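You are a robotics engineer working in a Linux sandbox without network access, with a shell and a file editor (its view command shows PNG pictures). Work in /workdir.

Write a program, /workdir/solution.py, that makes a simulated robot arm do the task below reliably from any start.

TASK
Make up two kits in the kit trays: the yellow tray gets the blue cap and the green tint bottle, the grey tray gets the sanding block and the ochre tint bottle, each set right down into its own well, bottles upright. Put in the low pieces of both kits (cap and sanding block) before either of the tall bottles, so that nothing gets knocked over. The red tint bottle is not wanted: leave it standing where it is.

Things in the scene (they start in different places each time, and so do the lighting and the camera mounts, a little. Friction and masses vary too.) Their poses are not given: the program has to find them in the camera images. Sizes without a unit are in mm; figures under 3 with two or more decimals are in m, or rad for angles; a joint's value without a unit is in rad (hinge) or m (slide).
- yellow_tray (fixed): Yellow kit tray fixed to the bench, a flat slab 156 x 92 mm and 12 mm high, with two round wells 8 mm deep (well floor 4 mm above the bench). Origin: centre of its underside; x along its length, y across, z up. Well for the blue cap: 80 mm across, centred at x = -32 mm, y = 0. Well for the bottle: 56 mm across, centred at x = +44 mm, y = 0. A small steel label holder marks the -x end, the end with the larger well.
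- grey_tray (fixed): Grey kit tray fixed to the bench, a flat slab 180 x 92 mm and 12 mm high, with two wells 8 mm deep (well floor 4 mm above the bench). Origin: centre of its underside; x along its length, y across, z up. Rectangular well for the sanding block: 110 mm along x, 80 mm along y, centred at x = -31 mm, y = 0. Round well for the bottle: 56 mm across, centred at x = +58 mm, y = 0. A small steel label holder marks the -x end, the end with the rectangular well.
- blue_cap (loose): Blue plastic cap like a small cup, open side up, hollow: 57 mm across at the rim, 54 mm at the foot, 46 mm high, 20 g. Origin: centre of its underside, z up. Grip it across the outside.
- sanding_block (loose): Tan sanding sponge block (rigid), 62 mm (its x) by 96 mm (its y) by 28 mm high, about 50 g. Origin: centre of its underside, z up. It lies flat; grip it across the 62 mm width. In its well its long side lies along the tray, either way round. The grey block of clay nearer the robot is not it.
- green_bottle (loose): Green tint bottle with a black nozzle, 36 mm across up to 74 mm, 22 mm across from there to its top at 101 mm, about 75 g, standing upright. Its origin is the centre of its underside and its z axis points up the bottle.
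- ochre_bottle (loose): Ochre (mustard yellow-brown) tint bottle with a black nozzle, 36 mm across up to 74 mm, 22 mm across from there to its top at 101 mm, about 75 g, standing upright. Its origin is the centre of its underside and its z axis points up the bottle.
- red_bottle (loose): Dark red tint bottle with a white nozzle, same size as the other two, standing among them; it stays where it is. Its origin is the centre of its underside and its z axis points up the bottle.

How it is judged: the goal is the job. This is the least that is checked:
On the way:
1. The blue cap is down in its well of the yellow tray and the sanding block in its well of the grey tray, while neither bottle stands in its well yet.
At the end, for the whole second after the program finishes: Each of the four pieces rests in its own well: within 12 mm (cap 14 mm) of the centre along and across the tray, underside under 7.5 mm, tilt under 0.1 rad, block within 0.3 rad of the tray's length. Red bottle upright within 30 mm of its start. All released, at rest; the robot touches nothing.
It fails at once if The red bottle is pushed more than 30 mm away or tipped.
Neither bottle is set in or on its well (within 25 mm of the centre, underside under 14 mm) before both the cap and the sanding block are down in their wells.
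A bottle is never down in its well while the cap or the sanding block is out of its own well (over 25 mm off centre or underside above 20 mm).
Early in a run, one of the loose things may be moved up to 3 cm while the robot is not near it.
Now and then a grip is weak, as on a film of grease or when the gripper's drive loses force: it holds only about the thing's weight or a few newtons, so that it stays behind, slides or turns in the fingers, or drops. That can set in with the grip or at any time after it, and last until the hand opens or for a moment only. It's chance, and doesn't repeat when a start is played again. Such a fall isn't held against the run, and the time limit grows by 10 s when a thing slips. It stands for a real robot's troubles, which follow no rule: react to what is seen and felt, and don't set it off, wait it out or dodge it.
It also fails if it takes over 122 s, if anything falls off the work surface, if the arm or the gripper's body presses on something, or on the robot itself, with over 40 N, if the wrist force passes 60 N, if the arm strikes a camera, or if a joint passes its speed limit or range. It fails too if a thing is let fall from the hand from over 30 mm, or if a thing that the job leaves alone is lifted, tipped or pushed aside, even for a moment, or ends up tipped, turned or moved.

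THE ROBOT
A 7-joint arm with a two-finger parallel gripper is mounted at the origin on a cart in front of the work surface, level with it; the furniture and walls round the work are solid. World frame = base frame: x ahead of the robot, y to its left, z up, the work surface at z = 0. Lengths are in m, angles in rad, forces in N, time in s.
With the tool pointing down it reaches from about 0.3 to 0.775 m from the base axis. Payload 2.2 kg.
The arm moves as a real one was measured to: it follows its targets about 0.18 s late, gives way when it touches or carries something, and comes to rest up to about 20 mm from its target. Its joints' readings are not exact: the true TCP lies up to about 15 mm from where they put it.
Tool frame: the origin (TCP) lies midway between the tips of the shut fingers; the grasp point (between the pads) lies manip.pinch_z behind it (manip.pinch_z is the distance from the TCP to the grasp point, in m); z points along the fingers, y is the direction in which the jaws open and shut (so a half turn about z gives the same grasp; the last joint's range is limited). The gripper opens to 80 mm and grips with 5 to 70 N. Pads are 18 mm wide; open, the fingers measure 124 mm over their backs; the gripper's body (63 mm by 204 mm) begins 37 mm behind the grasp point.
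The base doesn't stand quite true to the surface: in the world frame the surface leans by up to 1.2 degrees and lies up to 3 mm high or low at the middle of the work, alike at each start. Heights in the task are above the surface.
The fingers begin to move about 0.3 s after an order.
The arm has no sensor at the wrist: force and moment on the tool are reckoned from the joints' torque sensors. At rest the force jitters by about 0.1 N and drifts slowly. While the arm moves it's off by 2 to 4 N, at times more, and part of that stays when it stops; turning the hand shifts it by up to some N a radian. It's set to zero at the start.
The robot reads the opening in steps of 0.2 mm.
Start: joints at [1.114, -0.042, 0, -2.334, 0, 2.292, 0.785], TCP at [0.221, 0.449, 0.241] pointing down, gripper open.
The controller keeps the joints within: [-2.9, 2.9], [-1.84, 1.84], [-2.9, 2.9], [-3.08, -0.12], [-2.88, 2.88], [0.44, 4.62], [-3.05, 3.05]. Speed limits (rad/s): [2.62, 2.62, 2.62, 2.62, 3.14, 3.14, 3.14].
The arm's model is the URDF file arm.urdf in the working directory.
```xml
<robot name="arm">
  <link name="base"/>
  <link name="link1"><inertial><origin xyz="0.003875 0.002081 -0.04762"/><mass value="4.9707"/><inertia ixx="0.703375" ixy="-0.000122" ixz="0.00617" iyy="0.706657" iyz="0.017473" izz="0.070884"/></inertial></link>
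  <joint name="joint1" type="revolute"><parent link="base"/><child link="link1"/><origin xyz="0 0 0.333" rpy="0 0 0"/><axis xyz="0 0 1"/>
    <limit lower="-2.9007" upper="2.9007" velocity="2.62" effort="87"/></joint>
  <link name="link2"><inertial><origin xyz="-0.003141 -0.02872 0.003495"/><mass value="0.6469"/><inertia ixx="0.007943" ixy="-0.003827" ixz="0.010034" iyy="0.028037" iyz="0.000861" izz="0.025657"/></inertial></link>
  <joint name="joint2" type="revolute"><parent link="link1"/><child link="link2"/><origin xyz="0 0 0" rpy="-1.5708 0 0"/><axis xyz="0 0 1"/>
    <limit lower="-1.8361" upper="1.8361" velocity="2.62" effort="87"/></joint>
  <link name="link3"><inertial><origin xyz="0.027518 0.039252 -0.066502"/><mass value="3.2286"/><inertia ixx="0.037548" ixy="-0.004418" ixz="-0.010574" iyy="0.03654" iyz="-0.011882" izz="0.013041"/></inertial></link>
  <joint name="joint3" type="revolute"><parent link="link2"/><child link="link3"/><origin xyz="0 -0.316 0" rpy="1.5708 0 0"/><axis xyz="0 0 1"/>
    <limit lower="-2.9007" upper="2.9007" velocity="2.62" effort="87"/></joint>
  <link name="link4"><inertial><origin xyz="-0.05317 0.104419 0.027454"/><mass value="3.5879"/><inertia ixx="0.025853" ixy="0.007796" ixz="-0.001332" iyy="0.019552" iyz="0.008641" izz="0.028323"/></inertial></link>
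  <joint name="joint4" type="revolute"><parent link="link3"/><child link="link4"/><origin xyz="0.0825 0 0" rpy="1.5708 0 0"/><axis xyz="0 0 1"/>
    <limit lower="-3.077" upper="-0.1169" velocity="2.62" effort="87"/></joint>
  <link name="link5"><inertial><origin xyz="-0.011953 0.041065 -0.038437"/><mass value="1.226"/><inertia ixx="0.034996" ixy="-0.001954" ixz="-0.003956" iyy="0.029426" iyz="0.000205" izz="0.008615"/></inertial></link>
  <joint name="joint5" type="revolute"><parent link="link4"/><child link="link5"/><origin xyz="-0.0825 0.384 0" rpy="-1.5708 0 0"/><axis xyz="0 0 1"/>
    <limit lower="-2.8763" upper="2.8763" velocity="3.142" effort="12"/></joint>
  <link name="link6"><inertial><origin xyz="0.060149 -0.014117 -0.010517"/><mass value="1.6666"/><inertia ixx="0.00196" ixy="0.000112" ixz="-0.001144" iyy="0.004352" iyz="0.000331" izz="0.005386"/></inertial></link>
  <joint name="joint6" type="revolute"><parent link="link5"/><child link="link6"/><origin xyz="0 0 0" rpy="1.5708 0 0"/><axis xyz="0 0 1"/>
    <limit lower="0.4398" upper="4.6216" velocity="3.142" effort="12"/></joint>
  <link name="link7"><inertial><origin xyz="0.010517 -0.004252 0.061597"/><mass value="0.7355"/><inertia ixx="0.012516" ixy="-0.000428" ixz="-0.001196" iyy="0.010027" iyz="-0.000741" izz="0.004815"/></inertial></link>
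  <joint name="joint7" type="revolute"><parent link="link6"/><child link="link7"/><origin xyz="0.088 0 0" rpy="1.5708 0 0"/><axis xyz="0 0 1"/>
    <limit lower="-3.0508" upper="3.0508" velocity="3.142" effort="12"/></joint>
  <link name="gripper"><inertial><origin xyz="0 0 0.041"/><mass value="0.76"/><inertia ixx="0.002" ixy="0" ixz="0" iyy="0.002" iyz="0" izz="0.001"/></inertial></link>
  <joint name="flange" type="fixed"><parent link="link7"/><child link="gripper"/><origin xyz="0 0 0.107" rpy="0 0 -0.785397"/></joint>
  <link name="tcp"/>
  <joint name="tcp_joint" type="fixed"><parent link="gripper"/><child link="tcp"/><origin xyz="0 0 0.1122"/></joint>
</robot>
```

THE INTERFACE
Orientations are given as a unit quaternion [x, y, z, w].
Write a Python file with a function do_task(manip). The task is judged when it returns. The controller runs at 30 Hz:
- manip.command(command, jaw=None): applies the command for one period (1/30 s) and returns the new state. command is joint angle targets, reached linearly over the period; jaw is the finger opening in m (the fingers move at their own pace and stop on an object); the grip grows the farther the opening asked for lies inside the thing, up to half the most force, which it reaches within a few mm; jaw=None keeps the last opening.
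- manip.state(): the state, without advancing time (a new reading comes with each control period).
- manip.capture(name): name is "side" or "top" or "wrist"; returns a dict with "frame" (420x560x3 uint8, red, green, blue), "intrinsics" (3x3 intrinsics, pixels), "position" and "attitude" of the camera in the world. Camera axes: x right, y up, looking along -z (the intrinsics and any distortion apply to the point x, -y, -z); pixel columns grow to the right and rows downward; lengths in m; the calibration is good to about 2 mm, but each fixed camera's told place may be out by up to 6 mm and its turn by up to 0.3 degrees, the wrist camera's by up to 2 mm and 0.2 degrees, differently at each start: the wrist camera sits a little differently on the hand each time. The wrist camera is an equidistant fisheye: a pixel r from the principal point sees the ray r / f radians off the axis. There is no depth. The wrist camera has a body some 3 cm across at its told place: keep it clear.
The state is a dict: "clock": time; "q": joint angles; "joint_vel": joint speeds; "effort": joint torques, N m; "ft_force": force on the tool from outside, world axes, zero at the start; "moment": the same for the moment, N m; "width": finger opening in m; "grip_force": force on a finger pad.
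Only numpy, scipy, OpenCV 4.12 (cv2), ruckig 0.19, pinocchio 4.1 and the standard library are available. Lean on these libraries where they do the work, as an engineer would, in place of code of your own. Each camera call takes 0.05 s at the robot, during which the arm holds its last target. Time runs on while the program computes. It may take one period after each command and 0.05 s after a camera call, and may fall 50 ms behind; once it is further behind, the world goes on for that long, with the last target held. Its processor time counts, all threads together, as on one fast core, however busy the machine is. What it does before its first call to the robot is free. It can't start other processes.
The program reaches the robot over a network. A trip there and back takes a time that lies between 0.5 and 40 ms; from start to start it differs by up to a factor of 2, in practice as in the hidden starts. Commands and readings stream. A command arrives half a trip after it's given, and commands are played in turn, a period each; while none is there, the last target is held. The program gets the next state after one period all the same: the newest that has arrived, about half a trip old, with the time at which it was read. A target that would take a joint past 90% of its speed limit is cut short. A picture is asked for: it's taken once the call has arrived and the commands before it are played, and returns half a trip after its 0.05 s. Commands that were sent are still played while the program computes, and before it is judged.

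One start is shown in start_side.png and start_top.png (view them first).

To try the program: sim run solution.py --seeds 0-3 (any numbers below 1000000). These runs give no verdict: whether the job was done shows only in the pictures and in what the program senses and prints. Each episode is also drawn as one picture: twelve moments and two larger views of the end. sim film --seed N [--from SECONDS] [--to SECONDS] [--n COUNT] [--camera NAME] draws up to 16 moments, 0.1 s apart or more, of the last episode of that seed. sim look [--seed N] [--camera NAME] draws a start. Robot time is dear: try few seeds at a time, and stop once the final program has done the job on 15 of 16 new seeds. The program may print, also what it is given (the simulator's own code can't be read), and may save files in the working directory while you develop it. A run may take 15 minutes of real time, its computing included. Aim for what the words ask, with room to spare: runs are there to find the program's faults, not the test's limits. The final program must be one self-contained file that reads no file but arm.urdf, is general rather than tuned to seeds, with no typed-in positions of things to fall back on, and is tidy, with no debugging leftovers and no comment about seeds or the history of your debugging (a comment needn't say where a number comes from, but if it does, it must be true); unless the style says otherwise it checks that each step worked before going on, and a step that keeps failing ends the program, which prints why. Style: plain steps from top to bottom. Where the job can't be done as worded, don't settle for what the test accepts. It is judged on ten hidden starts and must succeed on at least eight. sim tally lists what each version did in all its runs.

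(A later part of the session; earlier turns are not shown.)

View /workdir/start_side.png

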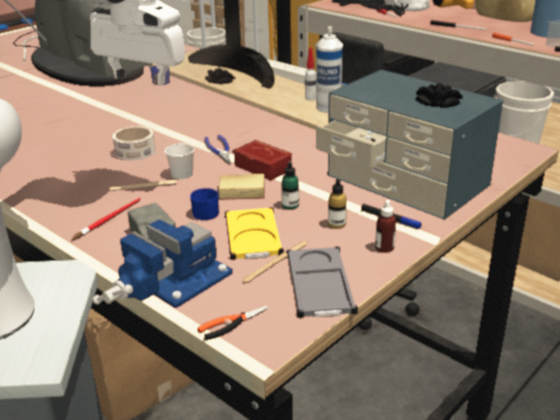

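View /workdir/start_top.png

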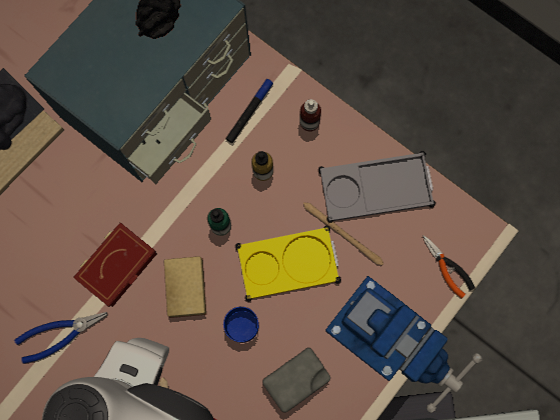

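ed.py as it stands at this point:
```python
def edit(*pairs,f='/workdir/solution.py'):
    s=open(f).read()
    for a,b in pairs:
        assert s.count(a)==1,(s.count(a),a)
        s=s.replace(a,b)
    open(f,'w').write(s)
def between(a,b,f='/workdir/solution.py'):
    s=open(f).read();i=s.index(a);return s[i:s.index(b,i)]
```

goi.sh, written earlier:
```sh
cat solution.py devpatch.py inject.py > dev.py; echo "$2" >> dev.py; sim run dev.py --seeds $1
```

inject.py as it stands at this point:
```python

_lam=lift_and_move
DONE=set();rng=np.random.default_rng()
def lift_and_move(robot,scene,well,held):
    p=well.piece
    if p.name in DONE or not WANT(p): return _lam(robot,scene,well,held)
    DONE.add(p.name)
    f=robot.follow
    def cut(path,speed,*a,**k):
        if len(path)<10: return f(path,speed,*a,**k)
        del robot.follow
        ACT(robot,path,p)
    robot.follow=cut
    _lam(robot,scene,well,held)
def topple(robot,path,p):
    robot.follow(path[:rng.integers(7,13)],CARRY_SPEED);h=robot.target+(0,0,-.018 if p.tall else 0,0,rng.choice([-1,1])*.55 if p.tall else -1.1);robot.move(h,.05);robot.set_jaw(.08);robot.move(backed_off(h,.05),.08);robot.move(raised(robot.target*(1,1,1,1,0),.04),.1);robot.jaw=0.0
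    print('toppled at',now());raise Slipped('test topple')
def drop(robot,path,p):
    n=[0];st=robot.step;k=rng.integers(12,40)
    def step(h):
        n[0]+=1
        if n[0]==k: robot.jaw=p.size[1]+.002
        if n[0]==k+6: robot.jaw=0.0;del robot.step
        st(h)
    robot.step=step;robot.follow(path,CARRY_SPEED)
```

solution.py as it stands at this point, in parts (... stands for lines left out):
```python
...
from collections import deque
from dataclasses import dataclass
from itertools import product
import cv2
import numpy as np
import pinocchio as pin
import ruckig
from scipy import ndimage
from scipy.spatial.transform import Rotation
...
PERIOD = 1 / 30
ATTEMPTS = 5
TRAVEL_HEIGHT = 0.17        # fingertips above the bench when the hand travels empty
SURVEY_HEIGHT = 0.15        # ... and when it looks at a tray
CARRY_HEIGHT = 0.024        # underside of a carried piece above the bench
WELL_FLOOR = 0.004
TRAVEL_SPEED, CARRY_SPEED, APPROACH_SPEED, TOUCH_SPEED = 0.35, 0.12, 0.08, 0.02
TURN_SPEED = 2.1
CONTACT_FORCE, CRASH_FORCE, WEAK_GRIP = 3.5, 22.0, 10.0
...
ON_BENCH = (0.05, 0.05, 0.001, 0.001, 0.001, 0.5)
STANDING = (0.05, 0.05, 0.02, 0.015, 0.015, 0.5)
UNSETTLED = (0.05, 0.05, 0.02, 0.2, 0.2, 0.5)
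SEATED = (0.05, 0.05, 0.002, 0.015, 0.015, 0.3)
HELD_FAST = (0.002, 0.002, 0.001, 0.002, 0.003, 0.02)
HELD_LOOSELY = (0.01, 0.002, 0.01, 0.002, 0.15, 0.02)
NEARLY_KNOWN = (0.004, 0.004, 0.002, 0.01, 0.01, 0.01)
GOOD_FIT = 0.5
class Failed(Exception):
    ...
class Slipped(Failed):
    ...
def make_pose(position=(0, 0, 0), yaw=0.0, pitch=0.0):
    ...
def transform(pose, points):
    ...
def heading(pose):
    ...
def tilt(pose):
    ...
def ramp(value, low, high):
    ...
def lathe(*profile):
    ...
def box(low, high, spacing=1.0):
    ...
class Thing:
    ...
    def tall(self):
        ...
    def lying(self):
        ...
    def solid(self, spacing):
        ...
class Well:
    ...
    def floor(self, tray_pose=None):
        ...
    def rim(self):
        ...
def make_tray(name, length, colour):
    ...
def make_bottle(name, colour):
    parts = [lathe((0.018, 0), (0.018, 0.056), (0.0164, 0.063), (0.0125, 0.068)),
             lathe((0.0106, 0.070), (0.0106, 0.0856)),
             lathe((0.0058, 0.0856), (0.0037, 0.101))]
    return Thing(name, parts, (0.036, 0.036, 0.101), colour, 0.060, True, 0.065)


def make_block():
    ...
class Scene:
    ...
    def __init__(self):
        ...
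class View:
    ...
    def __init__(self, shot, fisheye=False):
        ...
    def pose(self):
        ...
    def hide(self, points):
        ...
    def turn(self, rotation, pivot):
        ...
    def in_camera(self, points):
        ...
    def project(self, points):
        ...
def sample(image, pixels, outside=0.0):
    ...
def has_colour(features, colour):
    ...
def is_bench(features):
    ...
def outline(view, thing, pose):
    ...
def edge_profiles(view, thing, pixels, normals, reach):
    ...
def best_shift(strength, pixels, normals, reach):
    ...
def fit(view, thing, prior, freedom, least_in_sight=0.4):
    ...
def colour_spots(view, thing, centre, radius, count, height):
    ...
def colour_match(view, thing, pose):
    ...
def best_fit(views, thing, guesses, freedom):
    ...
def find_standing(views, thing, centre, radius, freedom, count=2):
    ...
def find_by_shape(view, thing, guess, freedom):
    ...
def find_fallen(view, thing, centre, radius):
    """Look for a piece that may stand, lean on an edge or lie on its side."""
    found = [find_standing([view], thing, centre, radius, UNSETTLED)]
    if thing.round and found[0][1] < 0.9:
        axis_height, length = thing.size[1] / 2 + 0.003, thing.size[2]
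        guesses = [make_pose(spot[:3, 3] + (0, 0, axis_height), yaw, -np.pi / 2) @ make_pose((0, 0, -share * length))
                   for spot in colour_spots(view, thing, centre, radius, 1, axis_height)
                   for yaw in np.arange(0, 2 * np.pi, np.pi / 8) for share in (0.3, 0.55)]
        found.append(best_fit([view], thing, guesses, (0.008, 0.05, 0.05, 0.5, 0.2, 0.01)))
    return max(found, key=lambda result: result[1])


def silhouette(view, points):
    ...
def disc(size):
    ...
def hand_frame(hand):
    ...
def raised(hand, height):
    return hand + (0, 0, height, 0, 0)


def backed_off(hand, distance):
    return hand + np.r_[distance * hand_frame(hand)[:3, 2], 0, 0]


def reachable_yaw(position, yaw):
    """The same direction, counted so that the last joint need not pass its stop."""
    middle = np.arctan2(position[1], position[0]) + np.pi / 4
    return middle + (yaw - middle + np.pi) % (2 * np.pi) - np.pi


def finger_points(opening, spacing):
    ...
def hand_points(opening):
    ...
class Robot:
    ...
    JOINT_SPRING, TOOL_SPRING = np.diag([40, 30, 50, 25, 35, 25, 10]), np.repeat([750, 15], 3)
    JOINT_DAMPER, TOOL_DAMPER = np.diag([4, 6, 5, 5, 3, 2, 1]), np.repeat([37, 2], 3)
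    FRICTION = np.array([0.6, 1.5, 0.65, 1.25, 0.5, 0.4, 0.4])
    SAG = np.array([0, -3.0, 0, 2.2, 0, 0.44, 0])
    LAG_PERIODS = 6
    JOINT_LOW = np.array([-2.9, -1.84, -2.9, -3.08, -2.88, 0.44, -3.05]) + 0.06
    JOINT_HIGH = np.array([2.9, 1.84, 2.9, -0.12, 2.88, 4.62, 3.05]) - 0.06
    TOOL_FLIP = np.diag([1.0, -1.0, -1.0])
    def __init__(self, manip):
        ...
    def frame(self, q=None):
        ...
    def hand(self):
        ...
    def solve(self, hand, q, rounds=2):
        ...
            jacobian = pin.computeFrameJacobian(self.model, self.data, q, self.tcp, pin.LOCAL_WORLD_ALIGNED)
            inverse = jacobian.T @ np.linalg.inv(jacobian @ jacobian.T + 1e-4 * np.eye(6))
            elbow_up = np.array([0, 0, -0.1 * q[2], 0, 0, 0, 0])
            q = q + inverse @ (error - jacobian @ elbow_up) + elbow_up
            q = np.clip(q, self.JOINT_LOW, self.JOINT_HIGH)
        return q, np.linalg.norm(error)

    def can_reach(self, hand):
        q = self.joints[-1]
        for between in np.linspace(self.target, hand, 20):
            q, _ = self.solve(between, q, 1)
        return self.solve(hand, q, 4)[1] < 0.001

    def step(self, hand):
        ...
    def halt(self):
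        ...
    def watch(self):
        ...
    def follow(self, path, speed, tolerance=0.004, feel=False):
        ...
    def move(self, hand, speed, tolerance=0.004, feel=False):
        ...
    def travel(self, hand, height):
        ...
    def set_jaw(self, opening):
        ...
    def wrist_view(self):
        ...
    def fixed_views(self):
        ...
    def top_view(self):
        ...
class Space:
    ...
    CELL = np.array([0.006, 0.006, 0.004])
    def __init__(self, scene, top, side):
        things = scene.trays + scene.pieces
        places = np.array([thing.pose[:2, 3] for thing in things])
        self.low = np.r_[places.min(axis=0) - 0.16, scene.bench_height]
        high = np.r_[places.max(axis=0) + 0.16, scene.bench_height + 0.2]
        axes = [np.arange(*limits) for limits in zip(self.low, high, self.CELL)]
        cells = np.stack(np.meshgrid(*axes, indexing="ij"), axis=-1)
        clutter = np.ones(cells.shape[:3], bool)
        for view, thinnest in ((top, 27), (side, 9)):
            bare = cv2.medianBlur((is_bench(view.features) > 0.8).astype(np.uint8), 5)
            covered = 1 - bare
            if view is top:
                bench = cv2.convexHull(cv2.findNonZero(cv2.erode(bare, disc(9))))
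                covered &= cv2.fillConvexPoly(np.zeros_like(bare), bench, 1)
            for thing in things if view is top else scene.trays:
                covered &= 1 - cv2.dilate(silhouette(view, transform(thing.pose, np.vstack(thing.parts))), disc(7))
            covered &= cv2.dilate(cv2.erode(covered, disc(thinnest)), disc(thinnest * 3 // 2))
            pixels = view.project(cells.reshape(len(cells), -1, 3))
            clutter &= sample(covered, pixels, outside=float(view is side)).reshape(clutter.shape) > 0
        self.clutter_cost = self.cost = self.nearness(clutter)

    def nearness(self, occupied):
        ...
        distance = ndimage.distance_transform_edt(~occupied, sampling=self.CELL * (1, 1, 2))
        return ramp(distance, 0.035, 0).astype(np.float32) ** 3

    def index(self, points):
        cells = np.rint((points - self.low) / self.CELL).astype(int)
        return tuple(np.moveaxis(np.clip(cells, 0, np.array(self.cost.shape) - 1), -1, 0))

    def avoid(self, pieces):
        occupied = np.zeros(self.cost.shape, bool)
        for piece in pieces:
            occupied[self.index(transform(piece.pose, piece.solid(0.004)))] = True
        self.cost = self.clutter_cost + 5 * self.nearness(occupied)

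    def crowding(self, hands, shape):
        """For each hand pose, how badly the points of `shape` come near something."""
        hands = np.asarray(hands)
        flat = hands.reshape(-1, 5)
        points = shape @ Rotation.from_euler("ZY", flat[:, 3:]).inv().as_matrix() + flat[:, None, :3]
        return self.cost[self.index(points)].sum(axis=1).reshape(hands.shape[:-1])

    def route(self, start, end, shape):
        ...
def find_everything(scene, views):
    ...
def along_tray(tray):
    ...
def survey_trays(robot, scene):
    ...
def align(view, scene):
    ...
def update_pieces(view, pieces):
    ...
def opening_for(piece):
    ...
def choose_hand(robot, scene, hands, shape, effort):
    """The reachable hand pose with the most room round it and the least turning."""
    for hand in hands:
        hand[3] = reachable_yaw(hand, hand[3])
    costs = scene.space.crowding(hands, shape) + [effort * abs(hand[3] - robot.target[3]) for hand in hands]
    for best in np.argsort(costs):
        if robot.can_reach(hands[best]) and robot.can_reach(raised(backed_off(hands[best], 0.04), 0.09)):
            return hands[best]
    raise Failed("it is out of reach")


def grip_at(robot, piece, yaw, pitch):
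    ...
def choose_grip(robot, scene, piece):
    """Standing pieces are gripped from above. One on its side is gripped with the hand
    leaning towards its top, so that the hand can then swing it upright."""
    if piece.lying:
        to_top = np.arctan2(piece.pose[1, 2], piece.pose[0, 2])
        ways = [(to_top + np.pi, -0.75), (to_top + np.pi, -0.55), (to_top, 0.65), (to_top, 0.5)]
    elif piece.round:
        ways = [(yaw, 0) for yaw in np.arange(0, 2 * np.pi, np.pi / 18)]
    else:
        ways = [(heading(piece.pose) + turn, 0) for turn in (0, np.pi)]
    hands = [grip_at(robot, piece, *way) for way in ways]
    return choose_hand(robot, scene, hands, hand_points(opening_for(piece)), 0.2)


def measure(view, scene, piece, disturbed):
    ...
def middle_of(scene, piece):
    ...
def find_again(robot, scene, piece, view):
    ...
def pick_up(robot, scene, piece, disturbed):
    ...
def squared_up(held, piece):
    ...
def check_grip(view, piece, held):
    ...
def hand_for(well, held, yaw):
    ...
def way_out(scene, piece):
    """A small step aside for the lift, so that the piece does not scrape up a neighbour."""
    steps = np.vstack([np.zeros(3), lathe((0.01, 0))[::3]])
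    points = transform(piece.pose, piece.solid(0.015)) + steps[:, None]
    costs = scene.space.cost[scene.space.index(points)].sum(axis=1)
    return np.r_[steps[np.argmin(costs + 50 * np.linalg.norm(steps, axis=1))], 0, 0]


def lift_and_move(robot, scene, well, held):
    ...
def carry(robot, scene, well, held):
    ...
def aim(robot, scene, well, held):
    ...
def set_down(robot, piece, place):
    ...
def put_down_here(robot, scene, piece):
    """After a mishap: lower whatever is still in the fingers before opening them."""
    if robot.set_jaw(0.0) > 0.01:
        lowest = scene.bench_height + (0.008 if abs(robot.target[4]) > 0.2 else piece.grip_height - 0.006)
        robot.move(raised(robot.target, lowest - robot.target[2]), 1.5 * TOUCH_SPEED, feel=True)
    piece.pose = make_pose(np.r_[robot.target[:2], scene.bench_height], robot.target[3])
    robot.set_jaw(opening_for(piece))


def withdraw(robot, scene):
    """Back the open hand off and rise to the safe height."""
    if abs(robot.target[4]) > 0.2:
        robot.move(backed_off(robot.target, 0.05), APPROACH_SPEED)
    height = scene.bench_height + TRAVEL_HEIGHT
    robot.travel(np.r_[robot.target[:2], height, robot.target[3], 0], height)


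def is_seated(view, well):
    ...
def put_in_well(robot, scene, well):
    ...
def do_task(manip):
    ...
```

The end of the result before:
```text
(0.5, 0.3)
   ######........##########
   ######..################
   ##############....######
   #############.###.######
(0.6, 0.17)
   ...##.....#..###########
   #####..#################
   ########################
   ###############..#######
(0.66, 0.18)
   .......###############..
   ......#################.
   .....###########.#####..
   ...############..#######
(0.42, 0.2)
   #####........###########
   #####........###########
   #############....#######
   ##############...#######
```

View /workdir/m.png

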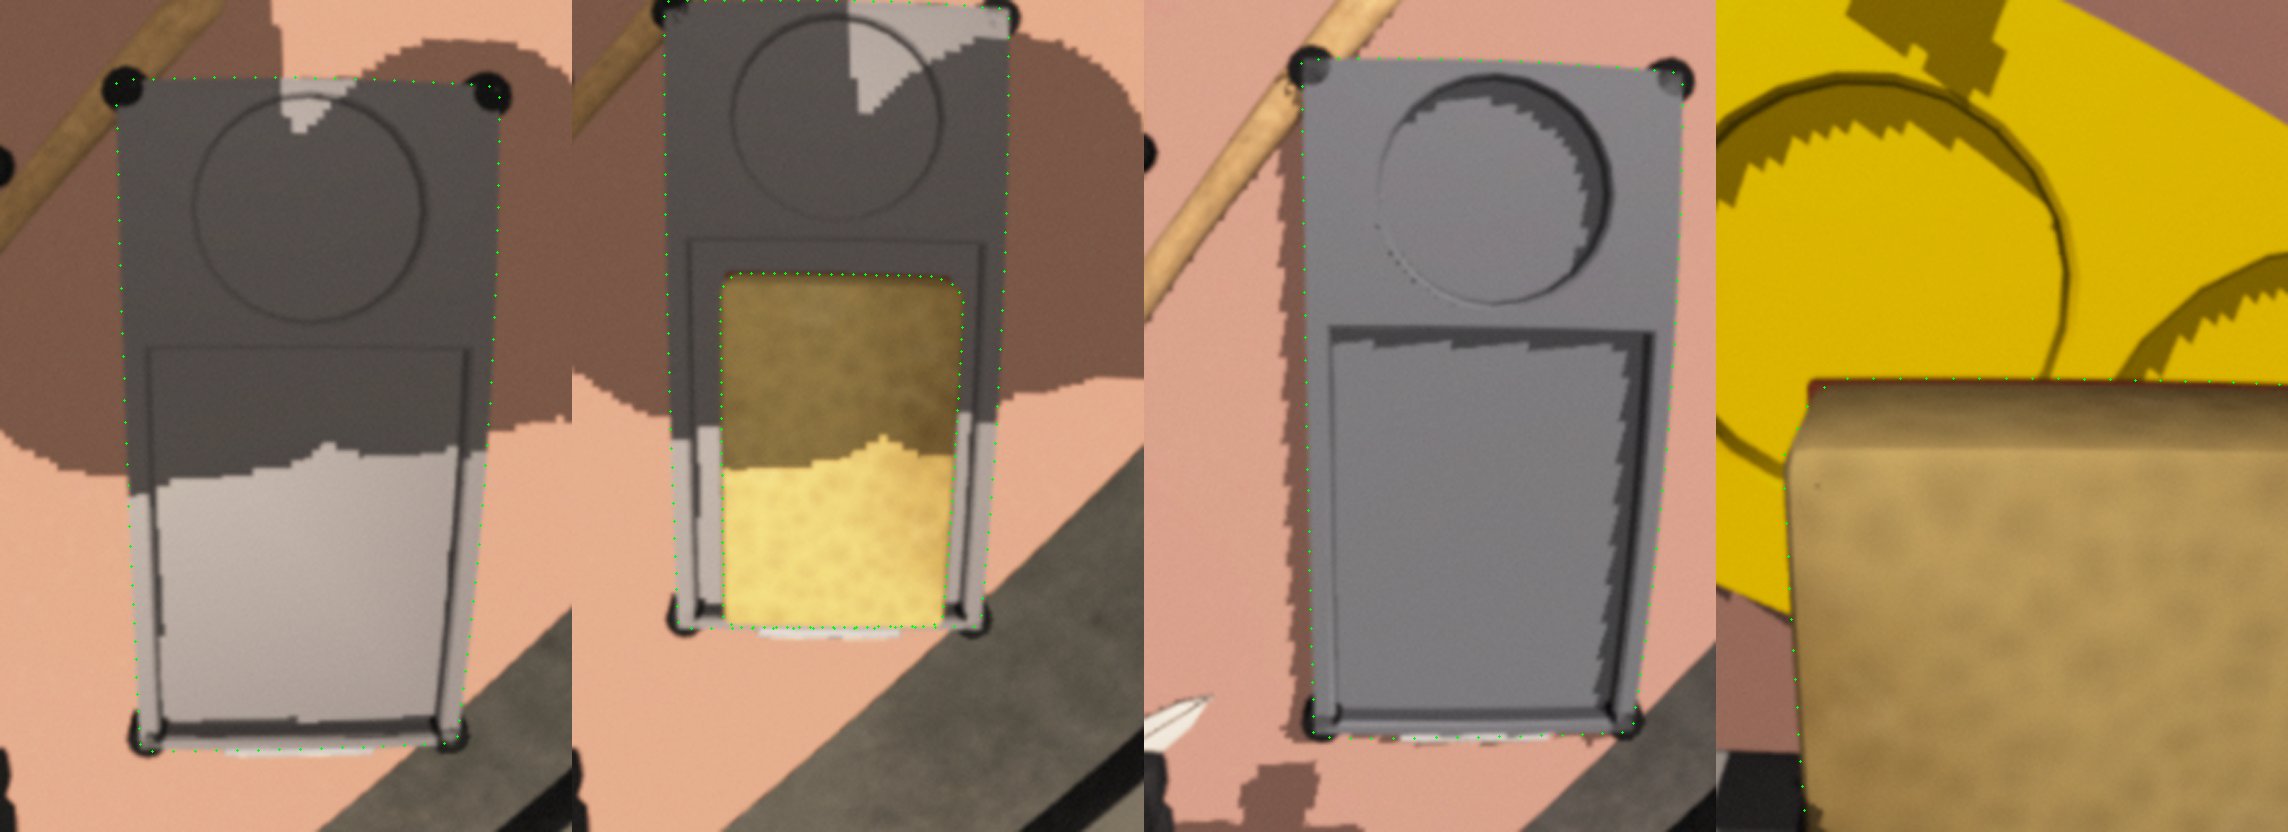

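```bash
cd /workdir; sed -i 's/robot.move(h,.05)/robot.move(h,.1)/' inject.py; sh goi.sh 9-11 "WANT=lambda p:p.name[0]=='g';ACT=topple" | awk '/^seed|peaks|toppled/{p=($0~/toppled/)} p||/^seed|peaks/'
```

```text
seed 9: ran (89.96 s, 4.03 s of it while the program computed)
  peaks (forces smoothed over 0.04 s; joint_speed as a share of its limit): {'wrist_N': 7.27, 'joint_speed': 0.71}
    toppled at 48.8917
    green bottle, attempt 1: test topple
      at 49.1 [  582.7   174.4   156.3 -1746.3    -1. ] w 79.9
       51.9 is_seated False [ 84.3 -40.2  -5.7] q 0.41 tray 0.99 tilt 0.0
       58.3 measure [591.6 226.2  24.7] tilt [-11.5 -56.1] yaw 78.5 q 0.97
       64.0 pick_up [590.9 223.3  17.8] tilt [-12.  -55.9] yaw 77.7 q 0.90 held [ 54.7   0.  -31.4] tilt [-47.1   0. ] yaw -0.0 yaw 1.36 w 35.3
       65.6 check_grip [ 56.   -0.8 -32.1] tilt [-46.5  -0. ] yaw 0.0 q 0.71
       68.3 check_grip [ 56.4  -0.9 -31.9] tilt [-46.8  -0. ] yaw 0.0 q 0.62
       68.3 aim [552.2  45.8   1.9] tilt [0. 0.] yaw 92.0 q 0.88
       71.2 set_down err [-0.1  0.3  1.7  0.3  0.2] yaw 1.74
       75.2 is_seated True [-4.7  0.9  0.1] q 0.99 tray 0.84 tilt 0.4
    green bottle: seated in the yellow tray
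       77.1 measure [683.7 154.4   5.7] tilt [-0.3  0.5] yaw -1.5 q 0.95
       80.5 pick_up [684.3 155.5   6.9] tilt [-0.5  0.8] yaw 0.0 q 0.99 held [ -1.1   0.  -63.2] tilt [1. 0.] yaw -0.0 yaw 1.75 w 35.0
       81.3 check_grip [ -0.3  -1.6 -62.8] tilt [1. 0.] yaw -0.0 q 0.91
       84.4 check_grip [ -0.   -1.6 -62. ] tilt [ 0.7 -0. ] yaw -0.0 q 0.80
       84.4 aim [431.9 204.8   1.7] tilt [0. 0.] yaw 96.6 q 0.91
       87.3 set_down err [ 0.6  0.5  1.8  0.3 -0.1] yaw 1.40
       88.6 is_seated True [-0.3 -0.2  0.6] q 0.84 tray 0.89 tilt 0.1
    ochre bottle: seated in the grey tray
    Both kits are made up.
    log 304640 t 88.6
seed 10: ran (96.36 s, 3.31 s of it while the program computed)
  peaks (forces smoothed over 0.04 s; joint_speed as a share of its limit): {'wrist_N': 10.63, 'joint_speed': 0.72}
    toppled at 69.9583
    green bottle, attempt 1: test topple
      at 70.1 [  573.8   164.    153.7 -1775.4    -0.7] w 79.9
       73.0 is_seated False [ -91.4 -136.2   -0.2] q 0.26 tray 0.90 tilt 0.0
       73.0 measure [598.2 219.   19.4] tilt [ -6.6 -55.8] yaw 83.4 q 0.95
       76.2 measure [595.7 219.9  31. ] tilt [ -5.6 -57. ] yaw 84.4 q 0.82
       82.3 pick_up [594.8 217.2  17.8] tilt [ -6.5 -55.9] yaw 83.9 q 0.99 held [-51.3   0.  -35.5] tilt [44.4  0. ] yaw -0.0 yaw -1.69 w 35.3
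       84.2 check_grip [-52.2   0.6 -34.9] tilt [44.4  0. ] yaw -0.0 q 0.93
       89.0 check_grip [-52.2   0.7 -34.8] tilt [44.4  0. ] yaw -0.0 q 0.94
       89.0 aim [433.3 208.1  -0.5] tilt [0. 0.] yaw 92.8 q 0.00
       91.6 set_down err [ 0.2  0.2 -0.7 -0.5 -0.7] yaw 1.92
       95.0 is_seated True [ 3.4 -2.9 -0.3] q 1.00 tray 0.96 tilt 1.2
    green bottle: seated in the yellow tray
    Both kits are made up.
    log 305444 t 95.0
seed 11: ran (118.01 s, 5.47 s of it while the program computed)
  peaks (forces smoothed over 0.04 s; joint_speed as a share of its limit): {'wrist_N': 13.32, 'joint_speed': 0.8}
    toppled at 62.275
    green bottle, attempt 1: test topple
      at 62.4 [ 467.9  265.9  152.1 4189.    -0. ] w 79.9
       65.3 is_seated False [  4.8 -32.1  -3.9] q 0.42 tray 0.98 tilt 0.0
       65.3 measure [579.7 214.9  19.4] tilt [-54.7 -17.2] yaw 17.4 q 0.94
       68.7 measure [579.2 208.8  22.7] tilt [-54.4 -17.6] yaw 17.9 q 0.96
    green bottle, attempt 2: the hand did not get where it was sent
       79.7 is_seated False [ -29.3 -144.8   14.5] q 0.35 tray 0.89 tilt 89.4
       79.7 measure [579.6 209.2  18.6] tilt [-54.6 -17.2] yaw 17.5 q 0.94
       80.9 measure [579.3 208.5  22.9] tilt [-54.4 -17.6] yaw 17.9 q 0.95
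    green bottle, attempt 3: the hand did not get where it was sent
       91.8 is_seated False [ -29.3 -144.8   14.5] q 0.32 tray 0.88 tilt 89.6
       91.8 measure [579.6 209.2  18.6] tilt [-54.6 -17.2] yaw 17.5 q 0.94
       93.0 measure [579.3 208.5  22.8] tilt [-54.4 -17.6] yaw 17.9 q 0.95
    green bottle, attempt 4: the hand did not get where it was sent
      104.0 is_seated False [ -29.3 -144.7   14.5] q 0.34 tray 0.90 tilt 89.4
      104.0 measure [579.6 209.2  18.6] tilt [-54.6 -17.2] yaw 17.5 q 0.94
      105.2 measure [579.3 208.5  22.9] tilt [-54.4 -17.6] yaw 17.9 q 0.95
    green bottle, attempt 5: the hand did not get where it was sent
      116.2 is_seated False [ -29.3 -144.7   14.4] q 0.33 tray 0.88 tilt 89.4
      116.2 measure [579.6 209.2  18.5] tilt [-54.6 -17.2] yaw 17.5 q 0.94
    Stopped: the green bottle is not in its well after 5 attempts.
    log 309966 t 116.2
seed 9 drawn, picture: /workdir/pics/film_23_9.png
seed 10 drawn, picture: /workdir/pics/film_23_10.png
seed 11 drawn, picture: /workdir/pics/film_23_11.png
```

```bash
cd /workdir; python3 - <<'E'
import pickle,numpy as np
np.set_printoptions(precision=2,suppress=True,linewidth=220)
S=pickle.load(open('r/309966.pkl','rb'))['steps'];m=(S[:,0]>68)&(S[:,0]<80)
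for r in S[m][::12]: print('%.1f'%r[0],r[1:6],r[6:11],r[16:23],r[11:14].round(0))
E
sim film --seed 9 --from 60 --to 75 --n 12 --camera side;python3 show.py 304640 50 76
```

View /workdir/m.png

```text
68.0 [0.52 0.2  0.17 0.35 0.  ] [ 0.52  0.2   0.17  0.53 -0.  ] [ 0.43  0.21 -0.07 -2.21  0.01  2.44  0.8 ] [-2. -0.  0.]
68.4 [0.52 0.2  0.17 0.3  0.  ] [ 0.52  0.19  0.17  0.31 -0.  ] [ 0.39  0.21 -0.02 -2.21 -0.01  2.44  0.85] [-1.  1.  1.]
69.3 [ 0.52  0.2   0.17  0.3  -0.02] [0.52 0.2  0.17 0.31 0.  ] [ 0.37  0.21 -0.01 -2.22 -0.01  2.47  0.86] [-2.  0.  1.]
69.7 [ 0.49  0.18  0.17  0.31 -0.53] [ 0.52  0.19  0.17  0.3  -0.27] [ 0.55  0.12 -0.23 -2.63 -0.37  3.2   1.18] [-3.  0.  1.]
70.1 [ 0.48  0.18  0.17  0.31 -0.75] [ 0.47  0.19  0.16  0.33 -0.68] [ 0.71  0.2  -0.35 -2.75  0.    3.71  0.87] [-5.  1. -2.]
70.5 [ 0.48  0.18  0.17  0.31 -0.75] [ 0.48  0.18  0.17  0.31 -0.74] [ 0.5   0.19 -0.11 -2.75  0.09  3.71  0.78] [-4.  0. -2.]
70.9 [ 0.48  0.18  0.17  0.31 -0.75] [ 0.48  0.18  0.17  0.31 -0.74] [ 0.43  0.19 -0.03 -2.75  0.11  3.71  0.75] [-4. -0. -2.]
71.3 [ 0.48  0.18  0.17  0.31 -0.75] [ 0.48  0.18  0.17  0.31 -0.75] [ 0.41  0.19 -0.01 -2.75  0.12  3.71  0.74] [-5.  0. -2.]
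71.7 [ 0.48  0.18  0.14  0.31 -0.75] [ 0.48  0.18  0.16  0.31 -0.76] [ 0.39  0.31 -0.   -2.73  0.1   3.81  0.76] [-4. -1. -1.]
72.1 [ 0.48  0.18  0.07  0.31 -0.75] [ 0.48  0.18  0.1   0.31 -0.77] [ 0.38  0.56  0.   -2.64  0.08  3.97  0.78] [-4. -0. -2.]
72.5 [ 0.48  0.18  0.06  0.31 -0.75] [ 0.48  0.18  0.06  0.31 -0.75] [ 0.38  0.61  0.   -2.62  0.08  4.    0.78] [-4.  0. -1.]
73.0 [ 0.48  0.18  0.06  0.31 -0.75] [ 0.48  0.18  0.06  0.31 -0.75] [ 0.4   0.62  0.   -2.6   0.09  4.    0.78] [-4. -0. -2.]
73.4 [ 0.5   0.19  0.04  0.31 -0.75] [ 0.49  0.19  0.06  0.32 -0.75] [ 0.41  0.7   0.   -2.51  0.1   3.99  0.78] [-4. -1. -3.]
73.8 [ 0.52  0.2   0.02  0.31 -0.75] [ 0.51  0.2   0.05  0.32 -0.75] [ 0.4   0.77 -0.   -2.43  0.09  3.97  0.78] [-4.  1. -0.]
74.2 [ 0.52  0.2   0.02  0.31 -0.75] [ 0.53  0.21  0.03  0.31 -0.76] [ 0.4   0.77 -0.   -2.43  0.09  3.97  0.78] [-5. -0. -2.]
74.6 [ 0.52  0.2   0.02  0.31 -0.75] [ 0.53  0.21  0.03  0.31 -0.76] [ 0.4   0.77 -0.   -2.43  0.09  3.97  0.78] [-5. -1. -2.]
75.0 [ 0.52  0.2   0.02  0.31 -0.75] [ 0.53  0.21  0.03  0.31 -0.76] [ 0.4   0.77 -0.   -2.43  0.09  3.97  0.78] [-5.  0. -2.]
75.4 [ 0.52  0.2   0.02  0.31 -0.75] [ 0.53  0.21  0.03  0.31 -0.76] [ 0.4   0.77 -0.   -2.43  0.09  3.97  0.78] [-4. -0. -2.]
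75.8 [ 0.52  0.2   0.03  0.31 -0.76] [ 0.53  0.21  0.03  0.32 -0.77] [ 0.41  0.74  0.   -2.43  0.1   3.95  0.78] [-4. -1. -2.]
76.2 [ 0.5   0.2   0.05  0.31 -0.76] [ 0.52  0.2   0.05  0.31 -0.77] [ 0.42  0.65  0.   -2.53  0.11  3.97  0.78] [-5. -0. -2.]
76.6 [ 0.5   0.19  0.06  0.31 -0.76] [ 0.5   0.2   0.06  0.31 -0.76] [ 0.42  0.62  0.   -2.56  0.11  3.97  0.78] [-4. -1. -2.]
77.0 [ 0.5   0.19  0.09  0.31 -0.76] [ 0.5   0.19  0.07  0.31 -0.76] [ 0.42  0.53 -0.   -2.6   0.12  3.91  0.77] [-4. -0. -3.]
77.4 [ 0.5   0.19  0.17  0.31 -0.76] [ 0.5   0.2   0.14  0.31 -0.76] [ 0.44  0.24 -0.01 -2.69  0.17  3.71  0.72] [-5.  0. -1.]
77.8 [ 0.5   0.19  0.17  0.31 -0.76] [ 0.49  0.19  0.18  0.31 -0.77] [ 0.44  0.23 -0.   -2.69  0.17  3.71  0.72] [-4. -0. -2.]
78.2 [ 0.5   0.19  0.17  0.31 -0.38] [ 0.49  0.19  0.17  0.31 -0.61] [ 0.81  0.14 -0.35 -2.54  0.42  3.13  0.56] [-5.  0. -1.]
78.6 [ 0.5   0.19  0.17  0.31 -0.  ] [ 0.5   0.21  0.18  0.32 -0.11] [ 0.62  0.17 -0.24 -2.28  0.05  2.47  0.82] [-2.  1. -0.]
79.0 [0.5  0.19 0.17 0.31 0.  ] [ 0.5   0.19  0.17  0.31 -0.  ] [ 0.45  0.16 -0.07 -2.29  0.    2.47  0.85] [-1. -0. -0.]
79.4 [0.5  0.19 0.17 0.31 0.  ] [ 0.5   0.2   0.17  0.31 -0.  ] [ 0.4   0.16 -0.02 -2.29 -0.01  2.47  0.86] [-2.  1.  1.]
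picture: /workdir/pics/part_0_9.png
```

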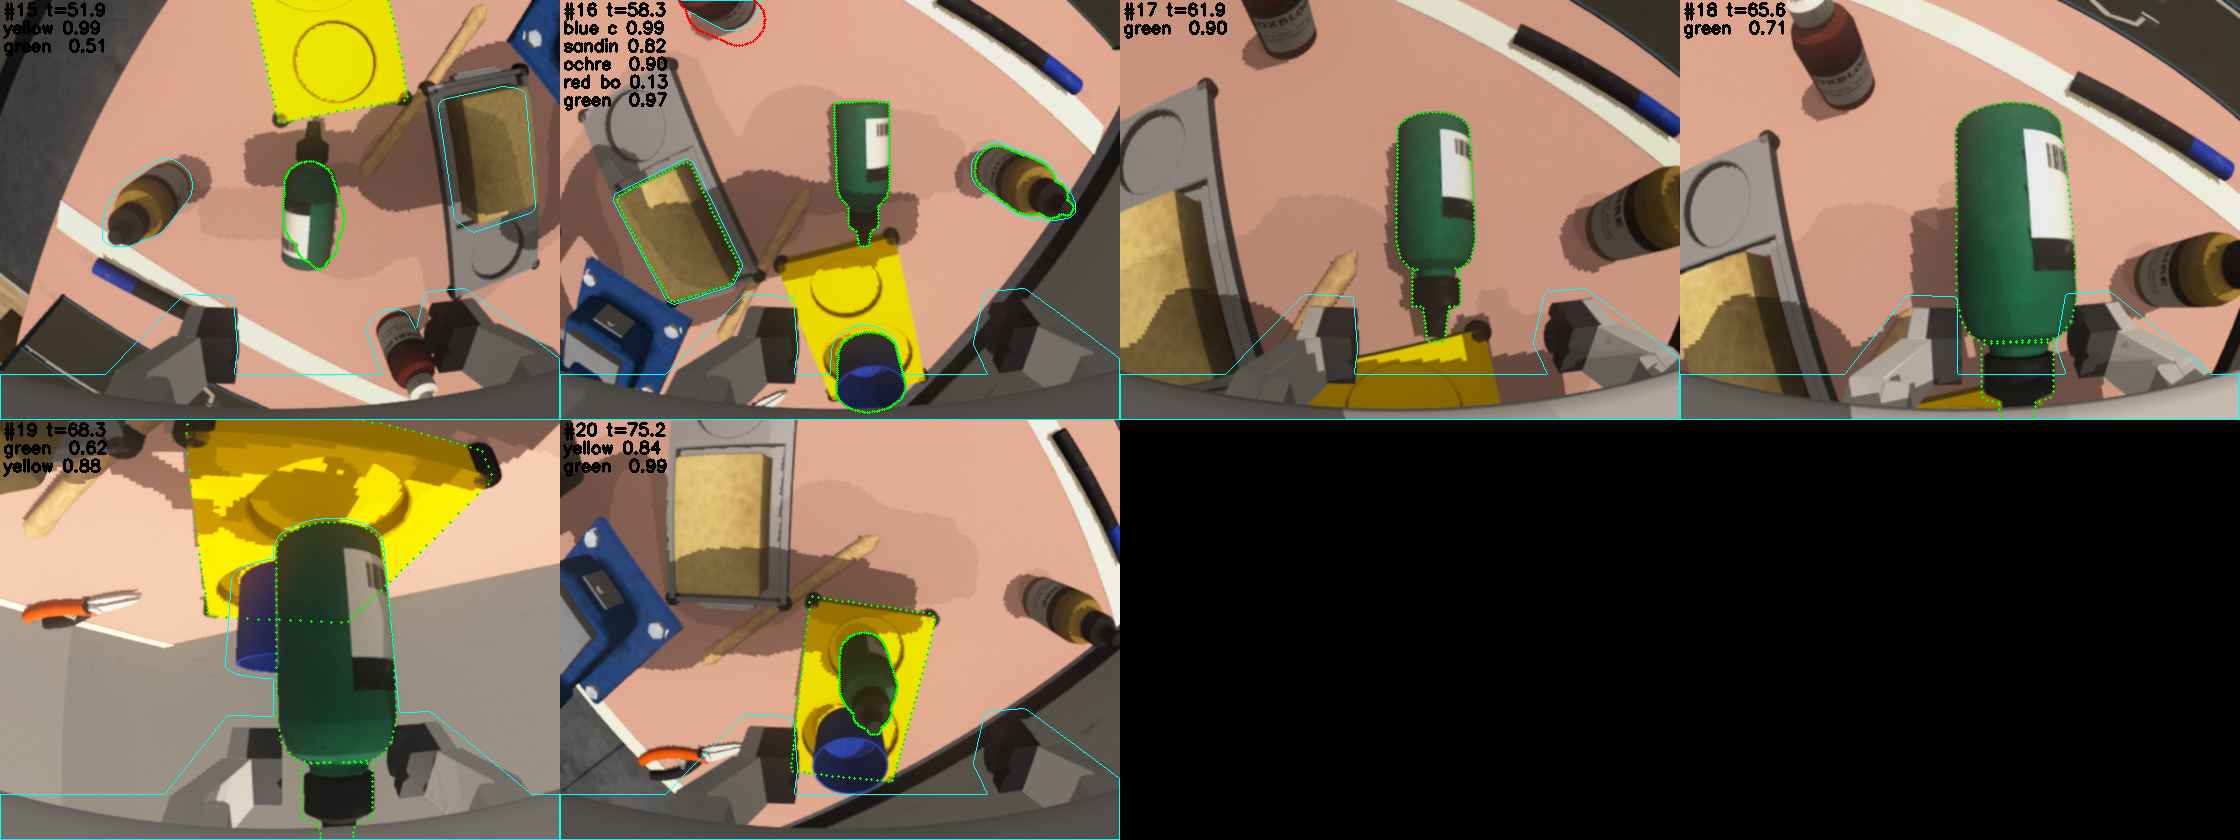

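```bash
cd /workdir; python3 - <<'E'
from ed import *
edit((between("    def can_reach","    def step"),'''    def joints_for(self, hand):
        """The joint angles with which the arm would arrive at a hand pose, or None."""
        q = self.joints[-1]
        for between in np.linspace(self.target, hand, 20):
            q, _ = self.solve(between, q, 1)
        q, error = self.solve(hand, q, 4)
        return q if error < 0.001 else None

    def forearm_points(self, q):
        """Points on the underside of the forearm and wrist."""
        pin.forwardKinematics(self.model, self.data, q)
        elbow, wrist, last = (self.data.oMi[joint].translation for joint in (4, 5, 7))
        axis = np.vstack([np.linspace((elbow + wrist) / 2, wrist, 5), last])
        return (axis[:, None] + lathe((0.03, -0.065), (0.075, -0.03))[::4]).reshape(-1, 3)

'''),
('''        if robot.can_reach(hands[best]) and robot.can_reach(raised(backed_off(hands[best], 0.04), 0.09)):
            return hands[best]
''','''        hand = hands[best]
        q = robot.joints_for(hand)
        if q is None or robot.joints_for(raised(backed_off(hand, 0.04), 0.09)) is None:
            continue
        if not leaning(hand) or scene.space.cost_at(robot.forearm_points(q)).max() < 0.7:
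            return hand
'''),
("def reachable_yaw",'''def leaning(hand):
    return abs(hand[4]) > 0.2


def reachable_yaw'''),
("0.008 if abs(robot.target[4]) > 0.2 else","0.008 if leaning(robot.target) else"),
("    if abs(robot.target[4]) > 0.2:","    if leaning(robot.target):"),
("    def avoid(",'''    def cost_at(self, points):
        return self.cost[self.index(points)] * (points[..., 2] < self.ceiling)

    def avoid('''),
("self.cost[self.index(points)].sum(axis=1).reshape","self.cost_at(points).sum(axis=1).reshape"),
("scene.space.cost[scene.space.index(points)].sum","scene.space.cost_at(points).sum"),
("        high = np.r_[places.max(axis=0) + 0.16, scene.bench_height + 0.2]\n","        self.ceiling = scene.bench_height + 0.2\n        high = np.r_[places.max(axis=0) + 0.16, self.ceiling]\n"),
("(to_top, 0.65), (to_top, 0.5)]","(to_top, 0.65), (to_top, 0.5), (to_top, 0.3)]"),
("(0.0106, 0.070)","(0.0106, 0.067)"),
("for share in (0.3, 0.55)]","for share in (0.15, 0.35, 0.55)]"),("(0.008, 0.05, 0.05, 0.5, 0.2, 0.01)","(0.004, 0.05, 0.05, 0.5, 0.1, 0.01)"),
('raise Failed("it is out of reach")','raise Failed("no hand pose for it is both clear and within reach")'),
)
E
cat > t15.py <<'E'
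from solution import *
import pickle,time
np.set_printoptions(precision=2,suppress=True)
def load(n,t):
    s=min(pickle.load(open('r/%d.pkl'%n,'rb'))['shots'],key=lambda s:abs(s['t']-t));K=np.array([[s['focal'],0,s['centre'][0]],[0,s['focal'],s['centre'][1]],[0,0,1]])
    v=View(dict(frame=s['rgb'],intrinsics=K,position=s['position'],attitude=[0,0,0,1]),True);v.axes=s['axes'];v.hidden=s['hidden'].astype(np.float32);return v
if __name__=='__main__':
  g=Scene().pieces[2]
  for n,t,c in ((304640,51.9,(.583,.174)),(304640,58.3,(.58,.17)),(159281,53.7,(.587,.214)),(160707,66.6,(.606,.206)),(161964,67.6,(.465,.262)),(305444,76.2,(.59,.17)),(309966,65.3,(.468,.266))):
    v=load(n,t);t0=time.time();P,q=find_fallen(v,g,np.r_[c,.006],.1);print(n,q,None if P is None else (P[:3,3],P[:3,2]),time.time()-t0,[s[:2,3] for s in colour_spots(v,g,np.r_[c,.006],.1,2,.021)])
E
python3 t15.py
```

```text
304640 0.5083634726672278 (array([0.58, 0.16, 0.03]), array([ 0.17,  0.98, -0.04])) 0.5524404048919678 [array([0.58, 0.17]), array([0.58, 0.21])]
304640 0.7372497408898271 (array([0.59, 0.23, 0.03]), array([-0.21, -0.98, -0.06])) 0.5155761241912842 [array([0.59, 0.21]), array([0.58, 0.17])]
159281 0.9463566738173445 (array([0.58, 0.17, 0.03]), array([ 0.18,  0.98, -0.06])) 0.5039911270141602 [array([0.59, 0.23]), array([0.64, 0.29])]
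160707 0.9907239286310751 (array([0.6 , 0.17, 0.02]), array([ 0.1 ,  0.99, -0.06])) 0.49710559844970703 [array([0.6 , 0.18]), array([0.6 , 0.22])]
161964 0.9547614778318974 (array([0.51, 0.32, 0.02]), array([ 0.75,  0.66, -0.03])) 0.4916048049926758 [array([0.52, 0.33]), array([0.55, 0.36])]
305444 0.8020033922353056 (array([0.6 , 0.22, 0.03]), array([-0.1 , -0.99,  0.02])) 0.5143387317657471 [array([0.59, 0.16]), array([0.6 , 0.21])]
309966 0.9420487771189049 (array([0.58, 0.21, 0.02]), array([-0.95, -0.3 , -0.02])) 0.5224971771240234 [array([0.53, 0.2 ]), array([0.57, 0.21])]
```

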